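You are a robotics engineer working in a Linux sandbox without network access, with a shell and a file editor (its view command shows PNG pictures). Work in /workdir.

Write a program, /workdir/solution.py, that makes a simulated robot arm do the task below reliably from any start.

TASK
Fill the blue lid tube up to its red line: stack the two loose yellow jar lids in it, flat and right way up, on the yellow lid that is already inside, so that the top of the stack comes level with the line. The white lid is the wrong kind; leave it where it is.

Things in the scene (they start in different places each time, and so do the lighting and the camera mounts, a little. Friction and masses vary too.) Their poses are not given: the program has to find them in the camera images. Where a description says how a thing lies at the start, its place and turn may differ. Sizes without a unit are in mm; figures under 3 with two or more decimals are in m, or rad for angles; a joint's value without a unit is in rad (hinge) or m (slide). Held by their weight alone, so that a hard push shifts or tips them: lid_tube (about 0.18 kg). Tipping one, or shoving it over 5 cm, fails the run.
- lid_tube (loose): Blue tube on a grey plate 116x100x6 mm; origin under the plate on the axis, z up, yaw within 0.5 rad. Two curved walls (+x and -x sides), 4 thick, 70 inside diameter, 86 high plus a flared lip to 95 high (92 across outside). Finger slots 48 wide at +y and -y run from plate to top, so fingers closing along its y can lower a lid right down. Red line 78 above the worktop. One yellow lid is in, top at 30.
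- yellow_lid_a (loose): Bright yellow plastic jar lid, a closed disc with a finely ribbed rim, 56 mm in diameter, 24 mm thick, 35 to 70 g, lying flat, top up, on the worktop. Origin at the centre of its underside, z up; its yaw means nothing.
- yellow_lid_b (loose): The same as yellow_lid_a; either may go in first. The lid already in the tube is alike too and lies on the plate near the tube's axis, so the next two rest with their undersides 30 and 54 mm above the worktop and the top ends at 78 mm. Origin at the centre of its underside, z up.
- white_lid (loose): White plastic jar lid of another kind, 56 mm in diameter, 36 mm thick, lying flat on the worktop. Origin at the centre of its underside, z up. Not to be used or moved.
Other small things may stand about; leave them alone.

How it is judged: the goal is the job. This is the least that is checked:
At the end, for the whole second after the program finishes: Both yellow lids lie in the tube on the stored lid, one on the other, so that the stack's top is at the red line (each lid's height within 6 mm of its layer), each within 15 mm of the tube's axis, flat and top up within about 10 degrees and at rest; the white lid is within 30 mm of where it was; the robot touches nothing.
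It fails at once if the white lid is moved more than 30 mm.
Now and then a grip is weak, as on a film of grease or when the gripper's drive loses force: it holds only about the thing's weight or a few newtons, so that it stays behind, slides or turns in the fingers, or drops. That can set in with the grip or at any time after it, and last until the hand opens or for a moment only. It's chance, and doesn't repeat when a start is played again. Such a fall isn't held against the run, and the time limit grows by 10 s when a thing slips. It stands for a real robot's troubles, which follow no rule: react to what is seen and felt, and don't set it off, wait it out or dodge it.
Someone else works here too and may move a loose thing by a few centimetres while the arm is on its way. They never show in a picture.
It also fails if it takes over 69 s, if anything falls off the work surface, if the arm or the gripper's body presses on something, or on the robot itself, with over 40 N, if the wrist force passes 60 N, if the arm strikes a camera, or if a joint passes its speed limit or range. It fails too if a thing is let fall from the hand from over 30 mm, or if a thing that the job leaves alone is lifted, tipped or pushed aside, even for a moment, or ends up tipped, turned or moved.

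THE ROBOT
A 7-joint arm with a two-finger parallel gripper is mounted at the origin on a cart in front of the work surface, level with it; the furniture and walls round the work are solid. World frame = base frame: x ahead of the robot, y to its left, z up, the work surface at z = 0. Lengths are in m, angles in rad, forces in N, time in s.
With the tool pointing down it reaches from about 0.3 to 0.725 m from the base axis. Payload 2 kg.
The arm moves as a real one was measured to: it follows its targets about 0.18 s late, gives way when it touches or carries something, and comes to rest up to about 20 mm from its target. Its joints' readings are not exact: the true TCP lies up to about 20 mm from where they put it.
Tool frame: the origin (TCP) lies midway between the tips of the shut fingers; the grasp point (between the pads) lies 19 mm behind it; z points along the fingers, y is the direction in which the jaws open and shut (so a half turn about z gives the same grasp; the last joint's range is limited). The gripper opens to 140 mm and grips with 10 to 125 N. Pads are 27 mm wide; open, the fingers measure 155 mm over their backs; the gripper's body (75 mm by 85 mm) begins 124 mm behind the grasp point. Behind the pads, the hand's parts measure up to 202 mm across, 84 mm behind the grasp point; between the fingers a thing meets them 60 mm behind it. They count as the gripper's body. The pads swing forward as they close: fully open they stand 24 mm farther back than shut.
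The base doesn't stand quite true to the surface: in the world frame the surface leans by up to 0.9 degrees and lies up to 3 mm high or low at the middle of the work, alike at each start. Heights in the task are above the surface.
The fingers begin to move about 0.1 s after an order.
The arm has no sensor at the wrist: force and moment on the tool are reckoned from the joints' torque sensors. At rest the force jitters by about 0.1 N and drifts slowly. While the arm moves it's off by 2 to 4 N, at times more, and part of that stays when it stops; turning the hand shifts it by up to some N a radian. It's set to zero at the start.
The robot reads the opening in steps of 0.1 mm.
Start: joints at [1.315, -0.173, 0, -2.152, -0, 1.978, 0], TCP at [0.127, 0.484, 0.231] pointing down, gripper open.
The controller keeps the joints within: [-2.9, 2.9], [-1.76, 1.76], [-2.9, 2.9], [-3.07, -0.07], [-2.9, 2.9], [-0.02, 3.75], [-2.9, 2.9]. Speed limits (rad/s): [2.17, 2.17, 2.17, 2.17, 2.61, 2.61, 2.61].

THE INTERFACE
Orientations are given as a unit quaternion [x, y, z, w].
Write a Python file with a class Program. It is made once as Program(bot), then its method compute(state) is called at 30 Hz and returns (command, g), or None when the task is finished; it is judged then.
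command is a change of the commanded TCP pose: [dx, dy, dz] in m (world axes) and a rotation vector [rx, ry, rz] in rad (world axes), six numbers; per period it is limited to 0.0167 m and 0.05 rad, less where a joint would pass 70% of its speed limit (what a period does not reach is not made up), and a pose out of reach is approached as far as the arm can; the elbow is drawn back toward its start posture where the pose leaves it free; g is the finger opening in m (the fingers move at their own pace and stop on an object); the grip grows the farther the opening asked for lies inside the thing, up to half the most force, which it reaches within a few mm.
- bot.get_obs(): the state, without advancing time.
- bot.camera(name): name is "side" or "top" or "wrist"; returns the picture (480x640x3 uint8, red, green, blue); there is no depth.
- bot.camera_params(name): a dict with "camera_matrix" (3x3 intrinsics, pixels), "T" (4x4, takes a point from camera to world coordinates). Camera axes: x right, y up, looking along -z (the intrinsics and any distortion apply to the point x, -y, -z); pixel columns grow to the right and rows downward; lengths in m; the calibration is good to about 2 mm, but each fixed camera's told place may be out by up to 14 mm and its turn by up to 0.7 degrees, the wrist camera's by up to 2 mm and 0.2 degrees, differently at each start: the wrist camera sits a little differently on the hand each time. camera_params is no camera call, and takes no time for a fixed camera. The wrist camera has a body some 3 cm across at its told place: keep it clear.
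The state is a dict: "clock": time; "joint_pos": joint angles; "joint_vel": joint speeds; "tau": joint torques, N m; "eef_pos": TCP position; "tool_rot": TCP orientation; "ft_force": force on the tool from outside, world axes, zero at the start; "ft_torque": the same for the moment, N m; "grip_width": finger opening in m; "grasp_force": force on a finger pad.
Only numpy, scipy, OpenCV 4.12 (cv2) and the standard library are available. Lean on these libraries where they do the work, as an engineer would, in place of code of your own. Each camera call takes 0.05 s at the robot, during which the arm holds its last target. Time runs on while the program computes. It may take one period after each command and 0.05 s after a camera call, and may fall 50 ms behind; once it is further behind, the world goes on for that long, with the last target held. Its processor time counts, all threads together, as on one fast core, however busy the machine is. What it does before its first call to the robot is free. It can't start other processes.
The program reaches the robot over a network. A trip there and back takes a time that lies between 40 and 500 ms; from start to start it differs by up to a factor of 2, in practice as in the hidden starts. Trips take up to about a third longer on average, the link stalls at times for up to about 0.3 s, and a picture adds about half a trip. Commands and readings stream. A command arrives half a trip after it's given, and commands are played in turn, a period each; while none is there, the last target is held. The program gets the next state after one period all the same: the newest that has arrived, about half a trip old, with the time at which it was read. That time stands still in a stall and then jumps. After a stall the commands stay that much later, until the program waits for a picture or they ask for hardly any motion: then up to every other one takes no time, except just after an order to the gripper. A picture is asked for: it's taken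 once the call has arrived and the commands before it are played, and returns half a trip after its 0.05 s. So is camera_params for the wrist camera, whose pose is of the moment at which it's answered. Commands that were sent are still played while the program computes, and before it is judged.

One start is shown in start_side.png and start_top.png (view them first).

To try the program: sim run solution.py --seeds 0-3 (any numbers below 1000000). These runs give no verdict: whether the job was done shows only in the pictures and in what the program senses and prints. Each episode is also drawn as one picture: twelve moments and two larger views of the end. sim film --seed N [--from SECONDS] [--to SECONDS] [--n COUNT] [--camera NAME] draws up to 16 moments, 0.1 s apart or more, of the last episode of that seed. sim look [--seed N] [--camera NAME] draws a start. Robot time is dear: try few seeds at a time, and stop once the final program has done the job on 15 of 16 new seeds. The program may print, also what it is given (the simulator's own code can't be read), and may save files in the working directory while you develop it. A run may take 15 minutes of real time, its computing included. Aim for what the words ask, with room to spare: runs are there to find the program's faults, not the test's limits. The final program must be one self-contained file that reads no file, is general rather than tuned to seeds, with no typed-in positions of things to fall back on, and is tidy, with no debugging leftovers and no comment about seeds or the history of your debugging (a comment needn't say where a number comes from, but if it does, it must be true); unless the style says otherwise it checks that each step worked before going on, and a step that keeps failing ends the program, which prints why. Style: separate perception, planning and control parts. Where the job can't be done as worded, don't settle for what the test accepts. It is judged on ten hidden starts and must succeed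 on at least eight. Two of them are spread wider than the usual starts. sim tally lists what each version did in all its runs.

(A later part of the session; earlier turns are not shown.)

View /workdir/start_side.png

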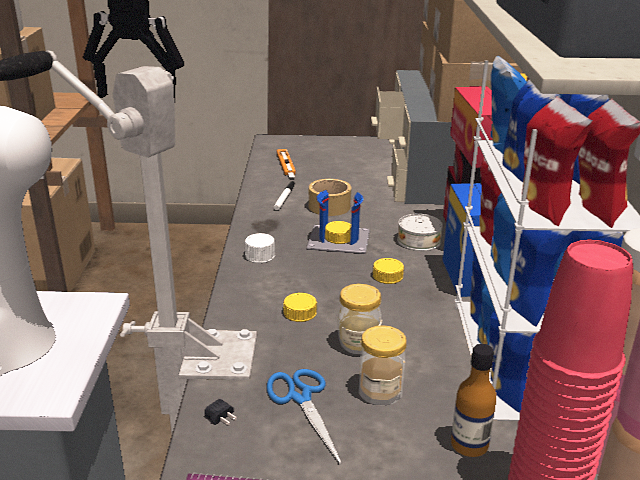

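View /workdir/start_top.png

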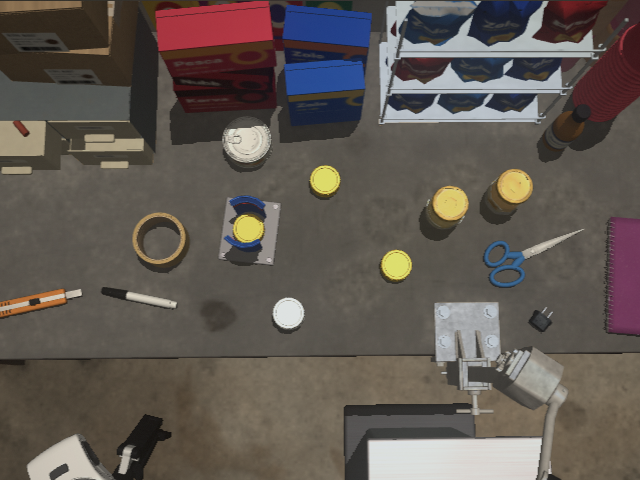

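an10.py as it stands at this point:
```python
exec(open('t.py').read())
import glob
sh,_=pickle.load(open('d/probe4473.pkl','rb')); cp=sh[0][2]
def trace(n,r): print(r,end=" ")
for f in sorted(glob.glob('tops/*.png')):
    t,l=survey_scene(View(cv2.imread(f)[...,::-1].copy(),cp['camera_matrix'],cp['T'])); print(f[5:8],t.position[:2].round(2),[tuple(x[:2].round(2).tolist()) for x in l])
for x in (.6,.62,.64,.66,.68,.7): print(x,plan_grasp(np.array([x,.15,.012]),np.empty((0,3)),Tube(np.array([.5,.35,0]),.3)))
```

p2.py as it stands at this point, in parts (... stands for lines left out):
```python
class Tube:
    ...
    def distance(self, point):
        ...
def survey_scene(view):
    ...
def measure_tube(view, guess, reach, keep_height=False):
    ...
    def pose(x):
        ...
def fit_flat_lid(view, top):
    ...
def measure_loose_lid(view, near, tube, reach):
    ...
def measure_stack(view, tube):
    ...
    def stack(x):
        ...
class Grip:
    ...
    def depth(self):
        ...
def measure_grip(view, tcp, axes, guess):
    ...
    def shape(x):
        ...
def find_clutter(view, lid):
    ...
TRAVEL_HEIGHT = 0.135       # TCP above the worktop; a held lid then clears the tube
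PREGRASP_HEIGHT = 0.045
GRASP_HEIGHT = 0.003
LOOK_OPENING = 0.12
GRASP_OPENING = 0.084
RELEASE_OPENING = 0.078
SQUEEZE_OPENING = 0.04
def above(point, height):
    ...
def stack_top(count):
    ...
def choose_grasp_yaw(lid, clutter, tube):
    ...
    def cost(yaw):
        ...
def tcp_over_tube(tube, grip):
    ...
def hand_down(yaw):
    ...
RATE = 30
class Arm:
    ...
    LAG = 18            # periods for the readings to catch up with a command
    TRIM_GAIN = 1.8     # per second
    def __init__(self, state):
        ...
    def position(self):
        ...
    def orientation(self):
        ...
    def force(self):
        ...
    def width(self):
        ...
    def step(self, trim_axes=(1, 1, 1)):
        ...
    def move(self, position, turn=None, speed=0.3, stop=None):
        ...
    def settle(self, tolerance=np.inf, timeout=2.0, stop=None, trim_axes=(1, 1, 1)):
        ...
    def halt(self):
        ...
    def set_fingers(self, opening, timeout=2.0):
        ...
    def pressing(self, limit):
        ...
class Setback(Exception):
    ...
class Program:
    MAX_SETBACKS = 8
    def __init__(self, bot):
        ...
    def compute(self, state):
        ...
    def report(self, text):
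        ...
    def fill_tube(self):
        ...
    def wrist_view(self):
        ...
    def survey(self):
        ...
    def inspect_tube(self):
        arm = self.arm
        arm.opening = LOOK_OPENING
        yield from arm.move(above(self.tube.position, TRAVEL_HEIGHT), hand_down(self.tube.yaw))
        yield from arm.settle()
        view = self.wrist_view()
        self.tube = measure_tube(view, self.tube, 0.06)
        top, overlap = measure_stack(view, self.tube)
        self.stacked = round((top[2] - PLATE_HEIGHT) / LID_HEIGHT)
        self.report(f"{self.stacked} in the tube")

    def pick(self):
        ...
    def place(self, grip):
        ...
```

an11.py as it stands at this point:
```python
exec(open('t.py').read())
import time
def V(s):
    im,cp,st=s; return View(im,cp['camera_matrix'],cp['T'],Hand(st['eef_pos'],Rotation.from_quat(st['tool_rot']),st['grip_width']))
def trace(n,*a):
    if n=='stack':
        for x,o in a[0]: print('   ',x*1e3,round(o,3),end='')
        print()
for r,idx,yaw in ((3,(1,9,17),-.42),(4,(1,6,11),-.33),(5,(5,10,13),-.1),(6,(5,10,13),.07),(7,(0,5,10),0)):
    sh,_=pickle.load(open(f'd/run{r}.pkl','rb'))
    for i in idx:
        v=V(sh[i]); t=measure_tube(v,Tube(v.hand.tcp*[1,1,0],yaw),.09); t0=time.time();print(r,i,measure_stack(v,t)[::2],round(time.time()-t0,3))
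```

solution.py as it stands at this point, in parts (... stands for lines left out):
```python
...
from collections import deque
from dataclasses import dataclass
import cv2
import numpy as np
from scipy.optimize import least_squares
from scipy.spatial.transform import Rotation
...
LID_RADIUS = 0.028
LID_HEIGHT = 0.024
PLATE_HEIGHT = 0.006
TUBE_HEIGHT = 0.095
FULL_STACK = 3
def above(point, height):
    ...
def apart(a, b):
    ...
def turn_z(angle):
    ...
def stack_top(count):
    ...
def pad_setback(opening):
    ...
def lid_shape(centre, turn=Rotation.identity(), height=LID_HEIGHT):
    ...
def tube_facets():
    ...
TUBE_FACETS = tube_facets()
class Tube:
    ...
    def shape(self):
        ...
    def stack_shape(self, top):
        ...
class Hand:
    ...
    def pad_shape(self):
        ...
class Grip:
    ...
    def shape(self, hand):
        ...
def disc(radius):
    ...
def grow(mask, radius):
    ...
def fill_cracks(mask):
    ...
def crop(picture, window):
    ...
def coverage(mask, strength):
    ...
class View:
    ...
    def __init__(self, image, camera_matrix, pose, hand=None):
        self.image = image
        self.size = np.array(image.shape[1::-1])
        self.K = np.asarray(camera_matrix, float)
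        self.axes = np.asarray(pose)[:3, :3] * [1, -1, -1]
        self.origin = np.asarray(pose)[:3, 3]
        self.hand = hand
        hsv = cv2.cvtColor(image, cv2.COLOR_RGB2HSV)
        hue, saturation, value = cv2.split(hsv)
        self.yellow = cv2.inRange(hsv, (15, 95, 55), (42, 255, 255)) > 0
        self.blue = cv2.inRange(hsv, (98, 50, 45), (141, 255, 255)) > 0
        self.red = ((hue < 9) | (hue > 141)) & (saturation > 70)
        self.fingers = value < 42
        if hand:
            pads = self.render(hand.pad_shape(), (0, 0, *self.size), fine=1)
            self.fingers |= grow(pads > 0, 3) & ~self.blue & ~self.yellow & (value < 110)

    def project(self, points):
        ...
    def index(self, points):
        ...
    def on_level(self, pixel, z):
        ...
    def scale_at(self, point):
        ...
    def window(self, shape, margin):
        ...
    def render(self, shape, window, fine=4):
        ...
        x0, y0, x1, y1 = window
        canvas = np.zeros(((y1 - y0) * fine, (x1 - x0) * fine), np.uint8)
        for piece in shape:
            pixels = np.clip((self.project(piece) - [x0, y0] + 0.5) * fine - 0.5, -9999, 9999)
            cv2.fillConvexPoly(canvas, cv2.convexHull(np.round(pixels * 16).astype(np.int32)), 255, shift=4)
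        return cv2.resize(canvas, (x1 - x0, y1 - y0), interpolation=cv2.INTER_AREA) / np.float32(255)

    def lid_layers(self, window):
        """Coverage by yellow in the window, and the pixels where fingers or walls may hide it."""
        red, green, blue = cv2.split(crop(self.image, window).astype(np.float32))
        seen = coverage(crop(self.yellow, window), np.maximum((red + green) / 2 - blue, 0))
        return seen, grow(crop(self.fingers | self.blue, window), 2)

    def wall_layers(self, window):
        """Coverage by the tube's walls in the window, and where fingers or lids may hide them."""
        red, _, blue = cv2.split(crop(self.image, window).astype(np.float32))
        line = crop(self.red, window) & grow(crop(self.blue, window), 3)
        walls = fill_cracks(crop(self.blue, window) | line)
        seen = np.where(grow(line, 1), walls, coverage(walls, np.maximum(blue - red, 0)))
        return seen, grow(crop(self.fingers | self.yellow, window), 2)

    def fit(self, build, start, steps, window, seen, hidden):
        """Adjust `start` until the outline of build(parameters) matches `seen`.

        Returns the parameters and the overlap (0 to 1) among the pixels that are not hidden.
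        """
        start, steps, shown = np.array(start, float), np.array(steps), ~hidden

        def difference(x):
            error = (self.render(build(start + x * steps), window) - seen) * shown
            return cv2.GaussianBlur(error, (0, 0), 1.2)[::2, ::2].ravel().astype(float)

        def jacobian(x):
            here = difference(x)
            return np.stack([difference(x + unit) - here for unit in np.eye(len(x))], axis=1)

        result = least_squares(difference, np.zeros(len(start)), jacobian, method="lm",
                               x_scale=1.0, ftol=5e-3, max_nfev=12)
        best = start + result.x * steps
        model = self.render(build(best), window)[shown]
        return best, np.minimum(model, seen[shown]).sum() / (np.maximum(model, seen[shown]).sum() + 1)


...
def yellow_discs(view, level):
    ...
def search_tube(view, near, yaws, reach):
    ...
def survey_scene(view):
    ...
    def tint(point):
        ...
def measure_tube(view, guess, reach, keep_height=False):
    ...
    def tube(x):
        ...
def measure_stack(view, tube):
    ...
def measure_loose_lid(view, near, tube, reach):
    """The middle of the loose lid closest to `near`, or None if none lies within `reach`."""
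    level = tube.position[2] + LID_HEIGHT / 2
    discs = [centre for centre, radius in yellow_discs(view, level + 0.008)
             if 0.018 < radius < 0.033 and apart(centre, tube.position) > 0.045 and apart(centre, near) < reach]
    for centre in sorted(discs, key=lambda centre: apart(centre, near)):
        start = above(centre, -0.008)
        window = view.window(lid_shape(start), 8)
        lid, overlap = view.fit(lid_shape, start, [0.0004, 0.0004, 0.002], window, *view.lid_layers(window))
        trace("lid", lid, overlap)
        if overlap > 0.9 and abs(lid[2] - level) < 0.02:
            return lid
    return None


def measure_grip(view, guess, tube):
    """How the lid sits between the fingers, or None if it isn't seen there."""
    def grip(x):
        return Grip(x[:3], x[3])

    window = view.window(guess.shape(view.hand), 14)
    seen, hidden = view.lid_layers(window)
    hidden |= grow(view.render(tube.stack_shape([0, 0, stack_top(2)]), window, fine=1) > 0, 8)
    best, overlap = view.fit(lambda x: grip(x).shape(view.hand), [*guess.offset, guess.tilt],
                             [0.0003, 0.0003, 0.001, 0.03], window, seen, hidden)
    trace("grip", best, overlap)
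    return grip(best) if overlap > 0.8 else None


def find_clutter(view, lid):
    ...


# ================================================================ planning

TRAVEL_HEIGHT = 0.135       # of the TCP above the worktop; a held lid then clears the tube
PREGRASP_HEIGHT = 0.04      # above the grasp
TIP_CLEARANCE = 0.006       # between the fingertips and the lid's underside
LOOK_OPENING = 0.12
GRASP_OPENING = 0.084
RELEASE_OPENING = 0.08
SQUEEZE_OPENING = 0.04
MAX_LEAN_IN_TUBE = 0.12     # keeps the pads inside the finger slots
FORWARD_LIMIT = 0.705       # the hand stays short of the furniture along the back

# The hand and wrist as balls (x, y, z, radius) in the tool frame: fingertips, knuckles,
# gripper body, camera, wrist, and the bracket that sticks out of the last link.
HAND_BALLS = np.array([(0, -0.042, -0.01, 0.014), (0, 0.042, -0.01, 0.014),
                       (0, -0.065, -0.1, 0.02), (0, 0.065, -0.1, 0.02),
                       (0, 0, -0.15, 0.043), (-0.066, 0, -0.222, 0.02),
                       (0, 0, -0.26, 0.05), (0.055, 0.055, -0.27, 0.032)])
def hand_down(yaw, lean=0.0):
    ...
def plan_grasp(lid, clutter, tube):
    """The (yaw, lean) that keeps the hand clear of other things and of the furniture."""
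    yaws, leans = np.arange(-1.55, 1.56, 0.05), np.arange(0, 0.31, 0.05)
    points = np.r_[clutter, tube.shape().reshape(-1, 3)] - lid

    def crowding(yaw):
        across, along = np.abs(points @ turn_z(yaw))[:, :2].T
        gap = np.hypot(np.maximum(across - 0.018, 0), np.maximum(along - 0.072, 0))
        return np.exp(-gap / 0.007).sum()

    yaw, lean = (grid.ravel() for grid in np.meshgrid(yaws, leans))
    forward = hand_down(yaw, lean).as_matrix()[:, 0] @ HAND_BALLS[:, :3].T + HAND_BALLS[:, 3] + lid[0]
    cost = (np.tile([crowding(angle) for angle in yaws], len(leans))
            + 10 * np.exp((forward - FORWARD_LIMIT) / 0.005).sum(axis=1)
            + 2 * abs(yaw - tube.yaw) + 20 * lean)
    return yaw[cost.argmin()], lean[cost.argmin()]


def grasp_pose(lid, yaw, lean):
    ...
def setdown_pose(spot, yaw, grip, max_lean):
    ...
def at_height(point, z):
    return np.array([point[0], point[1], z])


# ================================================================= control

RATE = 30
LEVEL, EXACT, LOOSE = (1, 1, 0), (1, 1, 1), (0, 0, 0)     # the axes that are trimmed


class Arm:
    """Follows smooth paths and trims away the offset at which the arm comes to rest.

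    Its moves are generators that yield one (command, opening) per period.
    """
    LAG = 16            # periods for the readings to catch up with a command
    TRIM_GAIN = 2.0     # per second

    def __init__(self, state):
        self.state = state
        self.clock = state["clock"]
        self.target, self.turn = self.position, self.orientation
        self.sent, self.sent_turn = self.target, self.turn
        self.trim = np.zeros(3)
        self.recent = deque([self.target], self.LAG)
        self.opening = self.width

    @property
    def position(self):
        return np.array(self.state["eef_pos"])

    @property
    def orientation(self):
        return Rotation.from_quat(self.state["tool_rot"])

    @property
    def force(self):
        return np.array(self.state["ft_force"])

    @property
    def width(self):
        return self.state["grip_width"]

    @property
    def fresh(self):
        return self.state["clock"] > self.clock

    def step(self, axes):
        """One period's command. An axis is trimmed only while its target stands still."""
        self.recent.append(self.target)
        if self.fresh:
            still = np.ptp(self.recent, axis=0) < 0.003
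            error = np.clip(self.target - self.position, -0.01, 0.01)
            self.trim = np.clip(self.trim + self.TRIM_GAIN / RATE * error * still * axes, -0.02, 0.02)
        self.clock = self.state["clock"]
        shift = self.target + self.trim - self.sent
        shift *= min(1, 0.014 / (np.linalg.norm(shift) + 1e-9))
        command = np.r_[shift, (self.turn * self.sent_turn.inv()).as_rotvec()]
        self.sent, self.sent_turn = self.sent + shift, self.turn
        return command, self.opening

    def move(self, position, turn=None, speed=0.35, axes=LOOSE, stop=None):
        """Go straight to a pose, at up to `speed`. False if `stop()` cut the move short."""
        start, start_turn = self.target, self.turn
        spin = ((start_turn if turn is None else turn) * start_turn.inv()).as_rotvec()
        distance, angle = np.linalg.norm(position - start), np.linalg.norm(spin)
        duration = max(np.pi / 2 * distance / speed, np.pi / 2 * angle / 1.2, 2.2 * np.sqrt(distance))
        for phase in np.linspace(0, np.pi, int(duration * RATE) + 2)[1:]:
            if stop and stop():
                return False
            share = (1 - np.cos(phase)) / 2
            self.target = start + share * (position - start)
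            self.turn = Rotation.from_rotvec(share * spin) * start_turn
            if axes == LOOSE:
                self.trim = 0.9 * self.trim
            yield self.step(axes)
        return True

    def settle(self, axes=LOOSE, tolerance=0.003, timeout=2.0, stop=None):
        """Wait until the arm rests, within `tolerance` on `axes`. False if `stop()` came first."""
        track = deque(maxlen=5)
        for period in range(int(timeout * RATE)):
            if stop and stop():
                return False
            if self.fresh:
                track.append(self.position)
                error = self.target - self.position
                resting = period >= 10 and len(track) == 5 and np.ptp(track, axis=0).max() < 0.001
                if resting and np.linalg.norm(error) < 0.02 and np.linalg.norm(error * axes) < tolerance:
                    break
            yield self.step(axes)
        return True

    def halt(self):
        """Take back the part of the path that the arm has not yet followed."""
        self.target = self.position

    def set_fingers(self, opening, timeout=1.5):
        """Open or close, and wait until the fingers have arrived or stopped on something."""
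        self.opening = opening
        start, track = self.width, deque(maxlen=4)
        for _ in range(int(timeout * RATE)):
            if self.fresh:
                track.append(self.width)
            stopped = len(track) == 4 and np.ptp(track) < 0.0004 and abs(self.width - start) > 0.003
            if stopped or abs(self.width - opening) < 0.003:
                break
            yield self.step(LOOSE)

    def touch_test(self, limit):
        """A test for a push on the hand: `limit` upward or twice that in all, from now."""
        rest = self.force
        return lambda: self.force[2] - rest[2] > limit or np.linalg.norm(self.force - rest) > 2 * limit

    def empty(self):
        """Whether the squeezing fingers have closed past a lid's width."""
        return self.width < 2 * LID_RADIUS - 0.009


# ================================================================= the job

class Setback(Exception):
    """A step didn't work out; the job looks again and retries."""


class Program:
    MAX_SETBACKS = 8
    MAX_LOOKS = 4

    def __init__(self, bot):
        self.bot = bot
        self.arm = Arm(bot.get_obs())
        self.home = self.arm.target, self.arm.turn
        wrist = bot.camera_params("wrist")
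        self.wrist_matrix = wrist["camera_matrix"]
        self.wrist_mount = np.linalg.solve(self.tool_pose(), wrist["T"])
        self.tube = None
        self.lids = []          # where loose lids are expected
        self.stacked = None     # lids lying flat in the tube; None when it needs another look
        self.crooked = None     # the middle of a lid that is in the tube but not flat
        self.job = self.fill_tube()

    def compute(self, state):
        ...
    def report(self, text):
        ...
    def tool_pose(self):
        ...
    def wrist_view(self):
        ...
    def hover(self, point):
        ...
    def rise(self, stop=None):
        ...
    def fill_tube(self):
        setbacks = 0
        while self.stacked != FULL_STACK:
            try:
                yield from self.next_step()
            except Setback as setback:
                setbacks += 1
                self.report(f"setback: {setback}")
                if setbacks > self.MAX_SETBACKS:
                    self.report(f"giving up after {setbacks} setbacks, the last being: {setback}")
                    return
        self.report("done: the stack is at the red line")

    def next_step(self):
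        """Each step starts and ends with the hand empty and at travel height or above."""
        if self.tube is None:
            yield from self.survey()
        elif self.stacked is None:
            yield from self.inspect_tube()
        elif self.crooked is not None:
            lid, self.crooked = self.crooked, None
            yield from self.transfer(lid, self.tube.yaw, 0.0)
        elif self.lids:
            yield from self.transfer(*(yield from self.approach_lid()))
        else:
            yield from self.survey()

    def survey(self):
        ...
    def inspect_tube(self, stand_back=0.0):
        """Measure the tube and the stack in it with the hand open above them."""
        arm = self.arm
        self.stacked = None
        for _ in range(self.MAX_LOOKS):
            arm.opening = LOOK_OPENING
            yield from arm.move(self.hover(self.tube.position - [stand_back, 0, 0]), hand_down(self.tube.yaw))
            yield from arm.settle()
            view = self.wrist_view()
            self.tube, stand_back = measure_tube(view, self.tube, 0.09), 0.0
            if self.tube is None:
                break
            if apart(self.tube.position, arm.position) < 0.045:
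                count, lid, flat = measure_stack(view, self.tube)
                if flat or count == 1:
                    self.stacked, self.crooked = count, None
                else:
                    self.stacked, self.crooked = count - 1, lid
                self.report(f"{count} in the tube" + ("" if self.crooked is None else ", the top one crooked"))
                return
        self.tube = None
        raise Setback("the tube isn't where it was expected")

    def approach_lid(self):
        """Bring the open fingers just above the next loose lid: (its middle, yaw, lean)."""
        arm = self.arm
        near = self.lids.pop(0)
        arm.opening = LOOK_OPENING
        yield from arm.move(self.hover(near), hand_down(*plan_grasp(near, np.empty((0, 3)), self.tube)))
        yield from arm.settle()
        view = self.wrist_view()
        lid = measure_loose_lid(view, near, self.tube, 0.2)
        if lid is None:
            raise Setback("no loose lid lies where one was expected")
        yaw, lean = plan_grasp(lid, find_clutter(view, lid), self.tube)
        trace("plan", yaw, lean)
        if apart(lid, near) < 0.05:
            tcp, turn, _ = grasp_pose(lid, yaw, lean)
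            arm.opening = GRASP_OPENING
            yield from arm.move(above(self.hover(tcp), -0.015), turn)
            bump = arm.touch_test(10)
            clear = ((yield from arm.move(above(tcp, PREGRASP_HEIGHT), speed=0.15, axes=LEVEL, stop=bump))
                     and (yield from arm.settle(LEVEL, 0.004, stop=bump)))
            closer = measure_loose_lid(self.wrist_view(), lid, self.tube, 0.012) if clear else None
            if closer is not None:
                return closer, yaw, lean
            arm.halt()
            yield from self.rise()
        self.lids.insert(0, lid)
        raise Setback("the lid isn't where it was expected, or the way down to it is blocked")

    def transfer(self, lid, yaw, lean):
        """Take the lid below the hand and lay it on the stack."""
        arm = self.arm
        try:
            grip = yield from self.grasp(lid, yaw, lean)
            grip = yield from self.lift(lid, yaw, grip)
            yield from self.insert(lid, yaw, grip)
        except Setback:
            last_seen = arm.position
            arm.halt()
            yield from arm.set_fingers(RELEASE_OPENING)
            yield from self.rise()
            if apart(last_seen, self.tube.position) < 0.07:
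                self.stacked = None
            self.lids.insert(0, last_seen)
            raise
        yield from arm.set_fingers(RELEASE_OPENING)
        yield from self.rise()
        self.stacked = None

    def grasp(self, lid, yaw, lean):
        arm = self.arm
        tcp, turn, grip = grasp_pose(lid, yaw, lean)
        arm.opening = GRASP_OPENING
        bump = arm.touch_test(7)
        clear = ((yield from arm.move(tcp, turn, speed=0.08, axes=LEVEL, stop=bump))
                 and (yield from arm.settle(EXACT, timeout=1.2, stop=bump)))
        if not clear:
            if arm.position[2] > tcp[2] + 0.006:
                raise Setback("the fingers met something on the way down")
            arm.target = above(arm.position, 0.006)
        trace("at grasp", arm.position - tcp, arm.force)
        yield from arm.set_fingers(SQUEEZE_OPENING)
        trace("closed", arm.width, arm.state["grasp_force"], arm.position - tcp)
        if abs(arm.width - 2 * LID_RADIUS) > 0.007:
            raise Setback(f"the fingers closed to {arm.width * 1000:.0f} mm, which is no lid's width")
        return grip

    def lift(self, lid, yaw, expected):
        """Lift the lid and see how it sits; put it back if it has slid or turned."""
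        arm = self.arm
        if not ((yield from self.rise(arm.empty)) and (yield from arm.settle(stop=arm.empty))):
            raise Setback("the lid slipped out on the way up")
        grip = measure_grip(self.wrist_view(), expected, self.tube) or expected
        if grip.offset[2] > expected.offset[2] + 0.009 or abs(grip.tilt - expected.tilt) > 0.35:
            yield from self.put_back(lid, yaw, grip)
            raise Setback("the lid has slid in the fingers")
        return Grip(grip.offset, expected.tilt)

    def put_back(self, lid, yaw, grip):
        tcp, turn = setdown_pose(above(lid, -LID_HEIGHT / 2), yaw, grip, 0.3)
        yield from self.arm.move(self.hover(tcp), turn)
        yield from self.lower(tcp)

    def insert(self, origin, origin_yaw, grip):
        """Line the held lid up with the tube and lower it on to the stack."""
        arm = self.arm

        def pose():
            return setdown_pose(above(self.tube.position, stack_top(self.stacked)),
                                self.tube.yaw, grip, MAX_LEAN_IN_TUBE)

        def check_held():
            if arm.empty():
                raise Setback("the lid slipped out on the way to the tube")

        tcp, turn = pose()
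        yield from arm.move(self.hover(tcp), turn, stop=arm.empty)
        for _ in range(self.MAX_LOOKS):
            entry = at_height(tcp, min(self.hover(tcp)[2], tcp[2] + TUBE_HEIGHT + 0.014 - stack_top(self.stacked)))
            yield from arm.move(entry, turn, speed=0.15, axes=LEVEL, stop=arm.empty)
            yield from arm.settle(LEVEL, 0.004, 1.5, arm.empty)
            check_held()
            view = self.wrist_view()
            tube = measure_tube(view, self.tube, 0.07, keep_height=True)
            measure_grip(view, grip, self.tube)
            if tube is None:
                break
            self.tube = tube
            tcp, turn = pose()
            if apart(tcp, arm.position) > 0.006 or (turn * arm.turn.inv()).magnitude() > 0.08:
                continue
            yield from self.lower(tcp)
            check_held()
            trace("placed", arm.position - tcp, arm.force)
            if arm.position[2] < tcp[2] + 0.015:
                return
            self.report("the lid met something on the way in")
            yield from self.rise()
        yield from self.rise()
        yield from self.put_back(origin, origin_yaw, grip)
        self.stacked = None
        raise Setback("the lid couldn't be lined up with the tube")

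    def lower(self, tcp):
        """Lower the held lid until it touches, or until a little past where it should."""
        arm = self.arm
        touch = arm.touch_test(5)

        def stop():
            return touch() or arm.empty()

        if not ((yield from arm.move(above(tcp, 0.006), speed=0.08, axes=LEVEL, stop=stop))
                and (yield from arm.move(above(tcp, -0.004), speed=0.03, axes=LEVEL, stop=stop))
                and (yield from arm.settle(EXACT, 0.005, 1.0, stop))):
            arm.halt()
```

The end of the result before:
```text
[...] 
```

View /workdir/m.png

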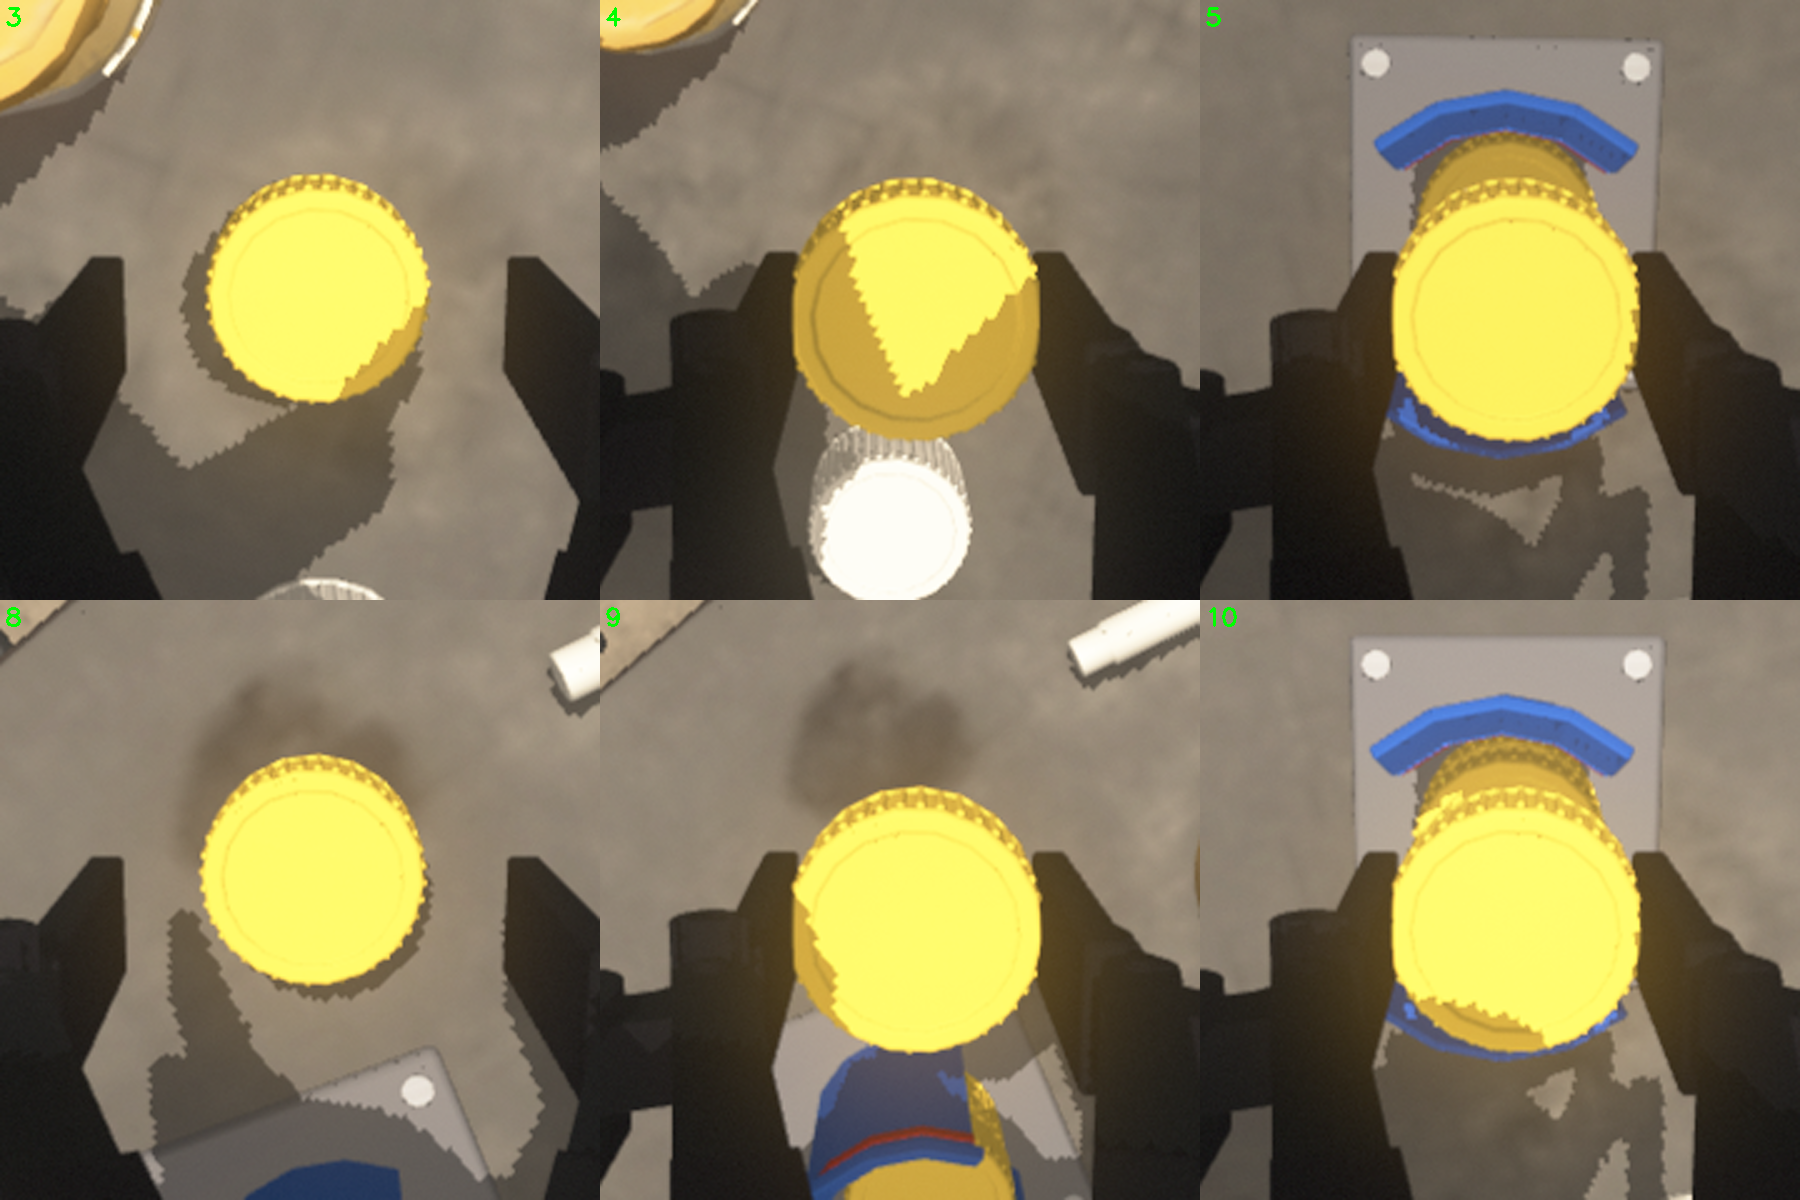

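```bash
cd /workdir; python3 - <<'E'
s=open('work.py').read()
def rep(a,b):
    global s
    assert s.count(a)==1,a
    s=s.replace(a,b)
rep('''        self.yellow = cv2.inRange(hsv, (15, 95, 55), (42, 255, 255)) > 0
''','''        red, green, blue = cv2.split(image.astype(np.float32))
        self.yellowness = np.maximum((red + green) / 2 - blue, 0)
        self.blueness = np.maximum(blue - red, 0)
        glare = 0.36 * cv2.dilate(self.yellowness, np.ones((61, 61), np.uint8))     # round a bright lid
        self.yellow = (cv2.inRange(hsv, (15, 95, 55), (42, 255, 255)) > 0) & (self.yellowness > glare)
''')
rep('''        red, green, blue = cv2.split(crop(self.image, window).astype(np.float32))
        seen = coverage(crop(self.yellow, window), np.maximum((red + green) / 2 - blue, 0))
''','''        seen = coverage(crop(self.yellow, window), crop(self.yellowness, window))
''')
rep('''        red, _, blue = cv2.split(crop(self.image, window).astype(np.float32))
''','')
rep("coverage(walls, np.maximum(blue - red, 0))","coverage(walls, crop(self.blueness, window))")
rep('''        Returns the parameters and the overlap (0 to 1) among the pixels that are not hidden.''','''        Returns the parameters and the overlap (0 to 1) among the shown pixels in and near it.''')
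rep('''        model = self.render(build(best), window)[shown]
        return best, np.minimum(model, seen[shown]).sum() / (np.maximum(model, seen[shown]).sum() + 1)
''','''        model = self.render(build(best), window)
        near = shown & grow(model > 0, 7)
        return best, np.minimum(model, seen)[near].sum() / (np.maximum(model, seen)[near].sum() + 1)
''')
rep('''    def lid_layers(self, window):
        """Coverage by yellow in the window, and the pixels where fingers or walls may hide it."""
''','''    def lid_layers(self, window, ignore=()):
        """Coverage by yellow in the window, and the pixels to leave out: fingers, walls, `ignore`."""
''')
rep('''        return seen, grow(crop(self.fingers | self.blue, window), 2)
''','''        hidden = grow(crop(self.fingers | self.blue, window), 2)
        return seen, hidden | grow(self.render(ignore, window, fine=1) > 0, 8)
''')
rep('''    seen, hidden = view.lid_layers(window)
    hidden |= grow(view.render(tube.stack_shape([0, 0, stack_top(2)]), window, fine=1) > 0, 8)
''','''    seen, hidden = view.lid_layers(window, ignore=tube.stack_shape([0, 0, stack_top(2)]))
''')
rep('''        lid, overlap = view.fit(lid_shape, start, [0.0004, 0.0004, 0.002], window, *view.lid_layers(window))
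''','''        layers = view.lid_layers(window, ignore=tube.stack_shape([0, 0, stack_top(2)]))
        lid, overlap = view.fit(lid_shape, start, [0.0004, 0.0004, 0.002], window, *layers)
''')
a=s.index("    def transfer(")
s=s[:a]+'''    def transfer(self, lid, yaw, lean):
        """Take the lid below the hand and lay it on the stack."""
        arm = self.arm
        try:
            grip = yield from self.grasp(lid, yaw, lean)
            grip = yield from self.lift(lid, yaw, grip)
            yield from self.insert(lid, yaw, grip)
        except Setback:
            arm.halt()
            if apart(arm.position, self.tube.position) < 0.07:      # it may be in the tube
                self.stacked = None
                self.lids.append(arm.position)
            else:
                self.lids.insert(0, arm.position)
            yield from self.let_go()
            raise
        self.stacked = None
        yield from self.let_go()

    def let_go(self):
        yield from self.arm.set_fingers(RELEASE_OPENING)
        yield from self.rise()

    def grasp(self, lid, yaw, lean):
        """Close on the lid; a grip that feels weak is taken afresh."""
        arm = self.arm
        tcp, turn, grip = grasp_pose(lid, yaw, lean)
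        arm.opening = GRASP_OPENING
        bump = arm.touch_test(7)
        clear = ((yield from arm.move(tcp, turn, speed=0.08, axes=LEVEL, stop=bump))
                 and (yield from arm.settle(EXACT, timeout=1.2, stop=bump)))
        if not clear:
            if arm.position[2] > tcp[2] + 0.006:
                raise Setback("the fingers met something on the way down")
            arm.target = above(arm.position, 0.006)
            yield from arm.settle()
        trace("at grasp", arm.position - tcp, arm.force)
        yield from arm.set_fingers(SQUEEZE_OPENING)
        if arm.weak() and not arm.empty():
            self.report("the grip is weak; gripping again")
            yield from arm.set_fingers(RELEASE_OPENING)
            yield from arm.set_fingers(SQUEEZE_OPENING)
        trace("closed", arm.width, arm.state["grasp_force"], arm.position - tcp)
        if abs(arm.width - 2 * LID_RADIUS) > 0.008:
            raise Setback(f"the fingers closed to {arm.width * 1000:.0f} mm, which is no lid's width")
        return grip

    def lift(self, origin, yaw, expected):
        """Lift the lid and see how it sits; put it back if it has slid or turned."""
        arm = self.arm
        if not ((yield from self.rise(arm.empty)) and (yield from arm.settle(stop=arm.empty))):
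            raise Setback("the lid slipped out on the way up")
        grip = measure_grip(self.wrist_view(), expected, self.tube)
        if grip.offset[2] > expected.offset[2] + 0.01 or abs(grip.tilt - expected.tilt) > 0.35:
            yield from self.put_back(origin, yaw, grip)
            raise Setback("the lid has slid in the fingers")
        return grip

    def put_back(self, origin, yaw, grip):
        """Lay the held lid down where it was taken from."""
        tcp, turn = setdown_pose(above(origin, -LID_HEIGHT / 2), yaw, grip, MAX_LEAN)
        for _ in range(2):
            yield from self.rise()
            yield from self.arm.move(self.hover(tcp), turn)
            yield from self.arm.settle(LEVEL, 0.004)
            if (yield from self.lower(tcp)) or self.arm.empty():
                return
        raise Stuck("the held lid can't be put down")

    def insert(self, origin, origin_yaw, grip):
        """Line the held lid up with the tube and lower it on to the stack."""
        arm = self.arm
        layer = stack_top(self.stacked)

        def pose():
            return setdown_pose(above(self.tube.position, layer), self.tube.yaw, grip, MAX_LEAN_IN_TUBE)

        def check_held():
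            if arm.empty():
                raise Setback("the lid slipped out on the way to the stack")

        tcp, turn = pose()
        yield from arm.move(self.hover(tcp), turn, stop=arm.empty)
        for _ in range(self.MAX_LOOKS):
            entry = above(tcp, TUBE_HEIGHT - layer + ENTRY_CLEARANCE)
            yield from arm.move(entry, turn, speed=0.15, axes=LEVEL, stop=arm.empty)
            yield from arm.settle(LEVEL, 0.004, 1.5, arm.empty)
            check_held()
            view = self.wrist_view()
            tube = measure_tube(view, self.tube, 0.07, keep_height=True)
            if tube is None:
                break
            self.tube, grip = tube, measure_grip(view, grip, tube)
            tcp, turn = pose()
            if apart(tcp, arm.position) > 0.006 or (turn * arm.turn.inv()).magnitude() > 0.08:
                continue
            down = yield from self.lower(tcp)
            check_held()
            trace("placed", arm.position - tcp, arm.force)
            if down:
                return
            self.report("the lid met something on the way in")
            yield from self.rise()
        self.stacked = None
        yield from self.put_back(origin, origin_yaw, grip)
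        raise Setback("the lid couldn't be lined up with the tube")

    def lower(self, tcp):
        """Lower the held lid until it touches, or a little past `tcp`. True if it may be let go."""
        arm = self.arm
        touch = arm.touch_test(5)

        def stop():
            return touch() or arm.empty()

        if not ((yield from arm.move(above(tcp, 0.006), speed=0.08, axes=LEVEL, stop=stop))
                and (yield from arm.move(above(tcp, -0.004), speed=0.03, axes=LEVEL, stop=stop))
                and (yield from arm.settle(EXACT, 0.005, 1.0, stop))):
            arm.halt()
        return arm.position[2] < tcp[2] + 0.015
'''
rep('''class Program:
''','''class Stuck(Exception):
    """The job can't go on."""


class Program:
''')
rep('''        setbacks = 0
        while self.stacked != FULL_STACK:
            try:
                yield from self.next_step()
            except Setback as setback:
                setbacks += 1
                self.report(f"setback: {setback}")
                if setbacks > self.MAX_SETBACKS:
                    self.report(f"giving up after {setbacks} setbacks, the last being: {setback}")
                    return
        self.report("done: the stack is at the red line")
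''','''        try:
            while self.stacked != FULL_STACK:
                try:
                    yield from self.next_step()
                except Setback as setback:
                    self.count_setback(setback)
        except Stuck as reason:
            self.report(f"giving up: {reason}")
        else:
            self.report("done: the stack is at the red line")

    def count_setback(self, reason):
        self.setbacks += 1
        if self.setbacks > self.MAX_SETBACKS:
            raise Stuck(f"too many setbacks, the last being that {reason}")
        self.report(f"setback: {reason}")
''')
rep('''        self.job = self.fill_tube()''','''        self.setbacks = 0
        self.job = self.fill_tube()''')
rep('''            lid, self.crooked = self.crooked, None
''','''            lid, self.crooked = self.crooked, None
            self.count_setback("the top lid isn't lying flat")
''')
rep('''("" if self.crooked is None else ", the top one crooked")''','''""''')
rep(''' in the tube" + "")''',''' in the tube")''')
rep("MAX_SETBACKS = 8","MAX_SETBACKS = 6")
rep('''MAX_LEAN_IN_TUBE = 0.12 ''','''MAX_LEAN = 0.3
MAX_LEAN_IN_TUBE = 0.12 ''')
rep("np.arange(0, 0.31, 0.05)","np.linspace(0, MAX_LEAN, 7)")
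rep('''LOOK_OPENING = 0.12
''','''ENTRY_CLEARANCE = 0.016     # between a held lid and the tube's lip while lining up
LOOK_OPENING = 0.12
''')
rep('["grasp_force"] < 20','["grasp_force"] < 35')
rep('''        if apart(lid, near) < 0.05:
            tcp, turn, _ = grasp_pose(lid, yaw, lean)
            arm.opening = GRASP_OPENING
            yield from arm.move(above(self.hover(tcp), -0.015), turn)
            bump = arm.touch_test(10)
            clear = ((yield from arm.move(above(tcp, PREGRASP_HEIGHT), speed=0.15, axes=LEVEL, stop=bump))
                     and (yield from arm.settle(LEVEL, 0.004, stop=bump)))
            closer = measure_loose_lid(self.wrist_view(), lid, self.tube, 0.012) if clear else None
            if closer is not None:
                return closer, yaw, lean
            arm.halt()
            yield from self.rise()
        self.lids.insert(0, lid)
        raise Setback("the lid isn't where it was expected, or the way down to it is blocked")
''','''        tcp, turn, _ = grasp_pose(lid, yaw, lean)
        arm.opening = GRASP_OPENING
        yield from arm.move(above(self.hover(tcp), -0.015), turn)
        bump = arm.touch_test(10)
        clear = ((yield from arm.move(above(tcp, PREGRASP_HEIGHT), speed=0.15, axes=LEVEL, stop=bump))
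                 and (yield from arm.settle(LEVEL, 0.004, stop=bump)))
        closer = measure_loose_lid(self.wrist_view(), lid, self.tube, 0.012) if clear else None
        if closer is None:
            arm.halt()
            yield from self.rise()
            self.lids.insert(0, lid)
            raise Setback("the lid has moved" if clear else "the way down to the lid is blocked")
        return closer, yaw, lean
''')
rep('''        arm.opening = LOOK_OPENING
        yield from arm.move(self.hover(near), hand_down(*plan_grasp(near, np.empty((0, 3)), self.tube)))
        yield from arm.settle()
        view = self.wrist_view()
        lid = measure_loose_lid(view, near, self.tube, 0.2)
        if lid is None:
            raise Setback("no loose lid lies where one was expected")
''','''        arm.opening = LOOK_OPENING
        for _ in range(self.MAX_LOOKS):
            yield from arm.move(self.hover(near), hand_down(*plan_grasp(near, np.empty((0, 3)), self.tube)))
            yield from arm.settle()
            view = self.wrist_view()
            lid = measure_loose_lid(view, near, self.tube, 0.2)
            if lid is None:
                raise Setback("no loose lid lies where one was expected")
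            if apart(lid, near) < 0.04:
                break
            near = lid
''')
open('work.py','w').write(s)
E
cat work.py dev.py > t.py
cat > an12.py <<'E'
exec(open('t.py').read())
import sys
def V(s):
    im,cp,st=s; return View(im,cp['camera_matrix'],cp['T'],Hand(st['eef_pos'],Rotation.from_quat(st['tool_rot']),st['grip_width']))
O={}
def trace(n,x,o,*a): O.setdefault(n,[]).append((round(float(o),3),r,i)); L.append(f'{n}{(np.array(x)*1e3).round(1)}')
for r in range(4,16):
    sh,_=pickle.load(open(f'd/run{r}.pkl','rb')); tube=None
    for i,s in enumerate(sh):
        v=V(s); h=v.hand; L=[]; ax=h.turn.as_matrix(); yaw=np.arctan2(ax[1,0],ax[0,0]); lean=np.arcsin(ax[2,0])
        if h.opening>.1 and (tube is None or apart(tube.position,h.tcp)<.06):
            tube=measure_tube(v,tube or Tube(h.tcp*[1,1,0],yaw),.09); measure_stack(v,tube)
        elif h.opening>.07: measure_loose_lid(v,h.tcp,tube,.2)
        else:
            if apart(tube.position,h.tcp)<.03: measure_tube(v,tube,.07,True)
            else: g=grasp_pose(h.tcp,0,lean)[2]
            g=measure_grip(v,g,tube)
            print(r,i,*L)
for k in O: print(k,sorted(O[k])[:8])
E
python3 an12.py; python3 an10.py | cut -c1-80 | head -40 | paste - - 
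```

```text
4 4 grip[ 1.2 -0.8 -3.5]
4 5 tube[ 538.9  326.3 -333.5] grip[ 1.3 -0.7 -3.3]
4 9 grip[-1.1 -1.1 -5.2]
4 10 tube[ 539.1  326.7 -329.4] grip[-0.4 -1.4 -4.2]
5 3 grip[ 0.3 -1.4 -5.9]
5 4 tube[ 517.4  254.1 -112.8] grip[ 0.7 -1.5 -5.1]
5 8 grip[-1.1 -1.1 -1.5]
5 9 tube[ 518.   255.2 -103.5] grip[ 0.8 -1.4  0.8]
5 11 tube[ 518.9  254.  -112.2] grip[ 7.3 -1.9  0.4]
5 12 tube[ 519.   254.5 -109.6] grip[ 6.3 -1.4  3.7]
6 3 grip[-1.8 -0.2 -4.5]
6 4 tube[491.9 353.1  71. ] grip[-1.3 -0.1 -3.7]
6 8 grip[-2.6 -0.1 -2.7]
6 9 tube[492.3 354.6  80.8] grip[-1.3 -0.3 -0.3]
6 11 tube[493.8 353.5  73.8] grip[ 4.7 -0.4 -3.9]
6 12 tube[493.7 353.8  70.1] grip[ 4.6 -0.2 -2.8]
7 3 grip[ 0.9 -2.  -4.4]
7 4 tube[461.7 342.9  -3.3] grip[ 1.2 -2.  -3.8]
7 8 grip[-0.3 -2.1 -4.4]
7 9 tube[462.1 343.   -3.9] grip[-0.1 -2.2 -4.2]
8 3 grip[ 0.2  0.5 -7.3]
8 4 tube[571.1 298.  172.3] grip[ 0.2  0.5 -7.3]
8 8 grip[-0.8  1.2 -7.8]
8 9 tube[570.8 298.  173.8] grip[-1.3  1.2 -7.6]
9 3 grip[-2.2  0.3 -5.8]
9 4 tube[ 555.1  379.7 -331.8] grip[-1.6  0.4 -4.8]
9 8 grip[-0.9  0.1 -6.5]
9 9 tube[ 554.7  379.3 -334.1] grip[-0.5  0.1 -6.1]
10 3 grip[ 0.4 -0.2 -7.6]
10 4 tube[534.2 260.7  75.3] grip[ 1.  -0.1 -6.4]
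10 8 grip[-1.7  0.  -7.2]
10 9 tube[534.2 260.9  75.7] grip[-1.5 -0.1 -7. ]
11 4 grip[-1.7 -0.4 -2.1]
11 5 tube[ 502.6  343.9 -282.8] grip[-2.  -0.4 -2.4]
11 9 grip[-0.  -0.8 -4.2]
11 10 tube[ 502.9  344.2 -282.5] grip[-0.4 -0.6 -4.2]
12 3 grip[-0.3  0.1 -7.9]
12 4 tube[ 450.1  368.2 -289. ] grip[-0.1 -0.1 -7.6]
12 8 grip[-0.   0.3 -8.7]
12 9 tube[ 450.5  367.8 -284.5] grip[ 0.2  0.4 -7.1]
13 3 grip[ -1.7   2.1 -10.8] grip[  -1.4    2.   -10.5 -105.5]
13 4 tube[ 517.   370.2 -324. ] grip[-0.   0.2 -9.6]
13 8 grip[-1.2  0.5 -7.4]
13 9 tube[ 516.9  370.1 -325.5] grip[-0.6  0.5 -6.2]
14 3 grip[ -0.6   1.  -11.5] grip[ -0.1   0.7  -9.8 -81. ]
14 4 tube[ 447.3  380.8 -188.6] grip[ 1.2 -0.3 -2.3]
14 8 grip[-1.3 -0.3 -6.9]
14 9 tube[ 447.4  380.6 -190.9] grip[-0.2 -0.2 -4.6]
15 4 grip[ 0.1  1.2 -6.9]
15 5 tube[455.7 380.   58.7] grip[ 0.6  1.4 -6.8]
15 9 grip[ 0.5  1.1 -7.1]
15 10 tube[455.5 380.   58.5] grip[ 1.   1.2 -6.6]
tube [(0.9, 9, 4), (0.908, 4, 5), (0.913, 6, 9), (0.914, 4, 10), (0.917, 11, 10), (0.923, 6, 12), (0.926, 5, 12), (0.931, 5, 11)]
stack [(0.977, 10, 10), (0.981, 4, 1), (0.985, 11, 1), (0.985, 14, 5), (0.985, 14, 10), (0.985, 15, 1), (0.985, 15, 11), (0.986, 4, 11)]
lid [(0.977, 8, 6), (0.977, 14, 1), (0.978, 9, 6), (0.978, 14, 6), (0.979, 4, 2), (0.979, 7, 6), (0.979, 8, 1), (0.979, 10, 1)]
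grip [(0.911, 14, 3), (0.914, 14, 3), (0.928, 13, 3), (0.931, 13, 3), (0.958, 8, 8), (0.979, 5, 11), (0.983, 6, 11), (0.983, 12, 3)]
[0.19, 1.04] 100 [0.47 0.42] [(0.45, 0.28), (0.58, 0.35)]	[0.17, 1.02] 101 [0.56 0.29] [(0.6, 0.13), (0.39, 0.23)]
[0.49, 1.06] 102 [0.42 0.29] [(0.68, 0.24), (0.44, 0.17)]	[0.18, 1.07] 103 [0.43 0.27] [(0.39, 0.38), (0.6, 0.32)]
[0.19, 1.12] 104 [0.54 0.34] [(0.44, 0.44), (0.55, 0.18), (0.73, -0.21)]	[0.19, 1.02] 105 [0.47 0.34] [(0.47, 0.08), (0.43, 0.22)]
[0.2, 1.11] 106 [0.63 0.27] [(0.42, 0.39), (0.41, 0.23), (0.69, -0.18)]	[0.19, 1.05] 107 [0.51 0.32] [(0.42, 0.13), (0.64, 0.14)]
[0.19, 1.04] 108 [0.52 0.35] [(0.46, 0.2), (0.6, 0.1)]	[0.18, 1.11] 109 [0.51 0.39] [(0.52, 0.27), (0.4, 0.18)]
[0.19, 1.14] 110 [0.5  0.41] [(0.56, 0.29), (0.44, 0.17), (0.69, -0.19)]	[0.19, 1.09] 111 [0.53 0.26] [(0.4, 0.22), (0.46, 0.08), (0.72, -0.22)]
[0.21, 1.13] 112 [0.46 0.39] [(0.35, 0.32), (0.54, 0.28), (0.71, -0.21)]	[0.2, 0.99] 113 [0.56 0.39] [(0.47, 0.21), (0.39, 0.33)]
[0.19, 1.06] 114 [0.55 0.28] [(0.43, 0.22), (0.41, 0.36)]	[0.19, 1.05] 115 [0.45 0.34] [(0.46, 0.1), (0.6, 0.18)]
[0.19, 1.09] 116 [0.5  0.37] [(0.62, 0.13), (0.43, 0.15)]	[0.17, 1.02] 117 [0.54 0.38] [(0.54, 0.27), (0.35, 0.33), (0.7, -0.21)]
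[0.18, 1.02] 118 [0.44 0.36] [(0.53, 0.17), (0.64, 0.23)]	[0.19, 1.14] 119 [0.55 0.33] [(0.46, 0.15), (0.42, 0.32)]
[0.19, 1.03] 120 [0.47 0.41] [(0.61, 0.12), (0.49, 0.28), (0.51, 0.06)]	[0.25, 1.08] 121 [0.55 0.28] [(0.66, 0.19), (0.39, 0.41), (0.7, -0.16)]
[0.19, 1.11] 122 [0.56 0.39] [(0.47, 0.27), (0.53, 0.17)]	[0.2, 1.13] 123 [0.56 0.37] [(0.45, 0.23), (0.56, 0.23), (0.72, -0.19)]
[0.18, 1.12] 124 [0.42 0.37] [(0.45, 0.25), (0.35, 0.25)]	[0.17, 1.0] 125 [0.56 0.33] [(0.4, 0.26), (0.67, 0.07)]
[0.19, 0.95] 126 [0.55 0.33] [(0.49, 0.19), (0.43, 0.3), (0.73, -0.18)]	[0.19, 1.08] 127 [0.62 0.25] [(0.67, 0.12), (0.49, 0.34), (0.72, -0.21)]
[0.3, 0.98] 128 [0.54 0.28] [(0.41, 0.42), (0.68, 0.22), (0.74, -0.19)]	[0.18, 0.98] 129 [0.51 0.39] [(0.39, 0.32), (0.51, 0.15)]
[0.19, 0.86] 130 [0.58 0.39] [(0.57, 0.26), (0.47, 0.3), (0.68, -0.1)]	[0.17, 1.02] 131 [0.48 0.39] [(0.4, 0.22), (0.67, 0.14)]
[0.18, 1.02] 132 [0.6  0.31] [(0.65, 0.22), (0.43, 0.25), (0.71, -0.18)]	[0.18, 1.07] 133 [0.47 0.31] [(0.37, 0.43), (0.57, 0.16)]
[0.19, 1.13] 134 [0.43 0.36] [(0.5, 0.24), (0.41, 0.13)]	[0.19, 1.03] 135 [0.51 0.27] [(0.64, 0.11), (0.49, 0.4)]
[0.19, 1.06] 136 [0.42 0.38] [(0.5, 0.14), (0.65, 0.13)]	[0.18, 0.73] 137 [0.57 0.28] [(0.44, 0.26), (0.64, 0.1)]
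[0.19, 1.05] 138 [0.55 0.32] [(0.38, 0.27), (0.39, 0.36)]	[0.19, 1.09] 139 [0.44 0.37] [(0.55, 0.28), (0.45, 0.2)]
```

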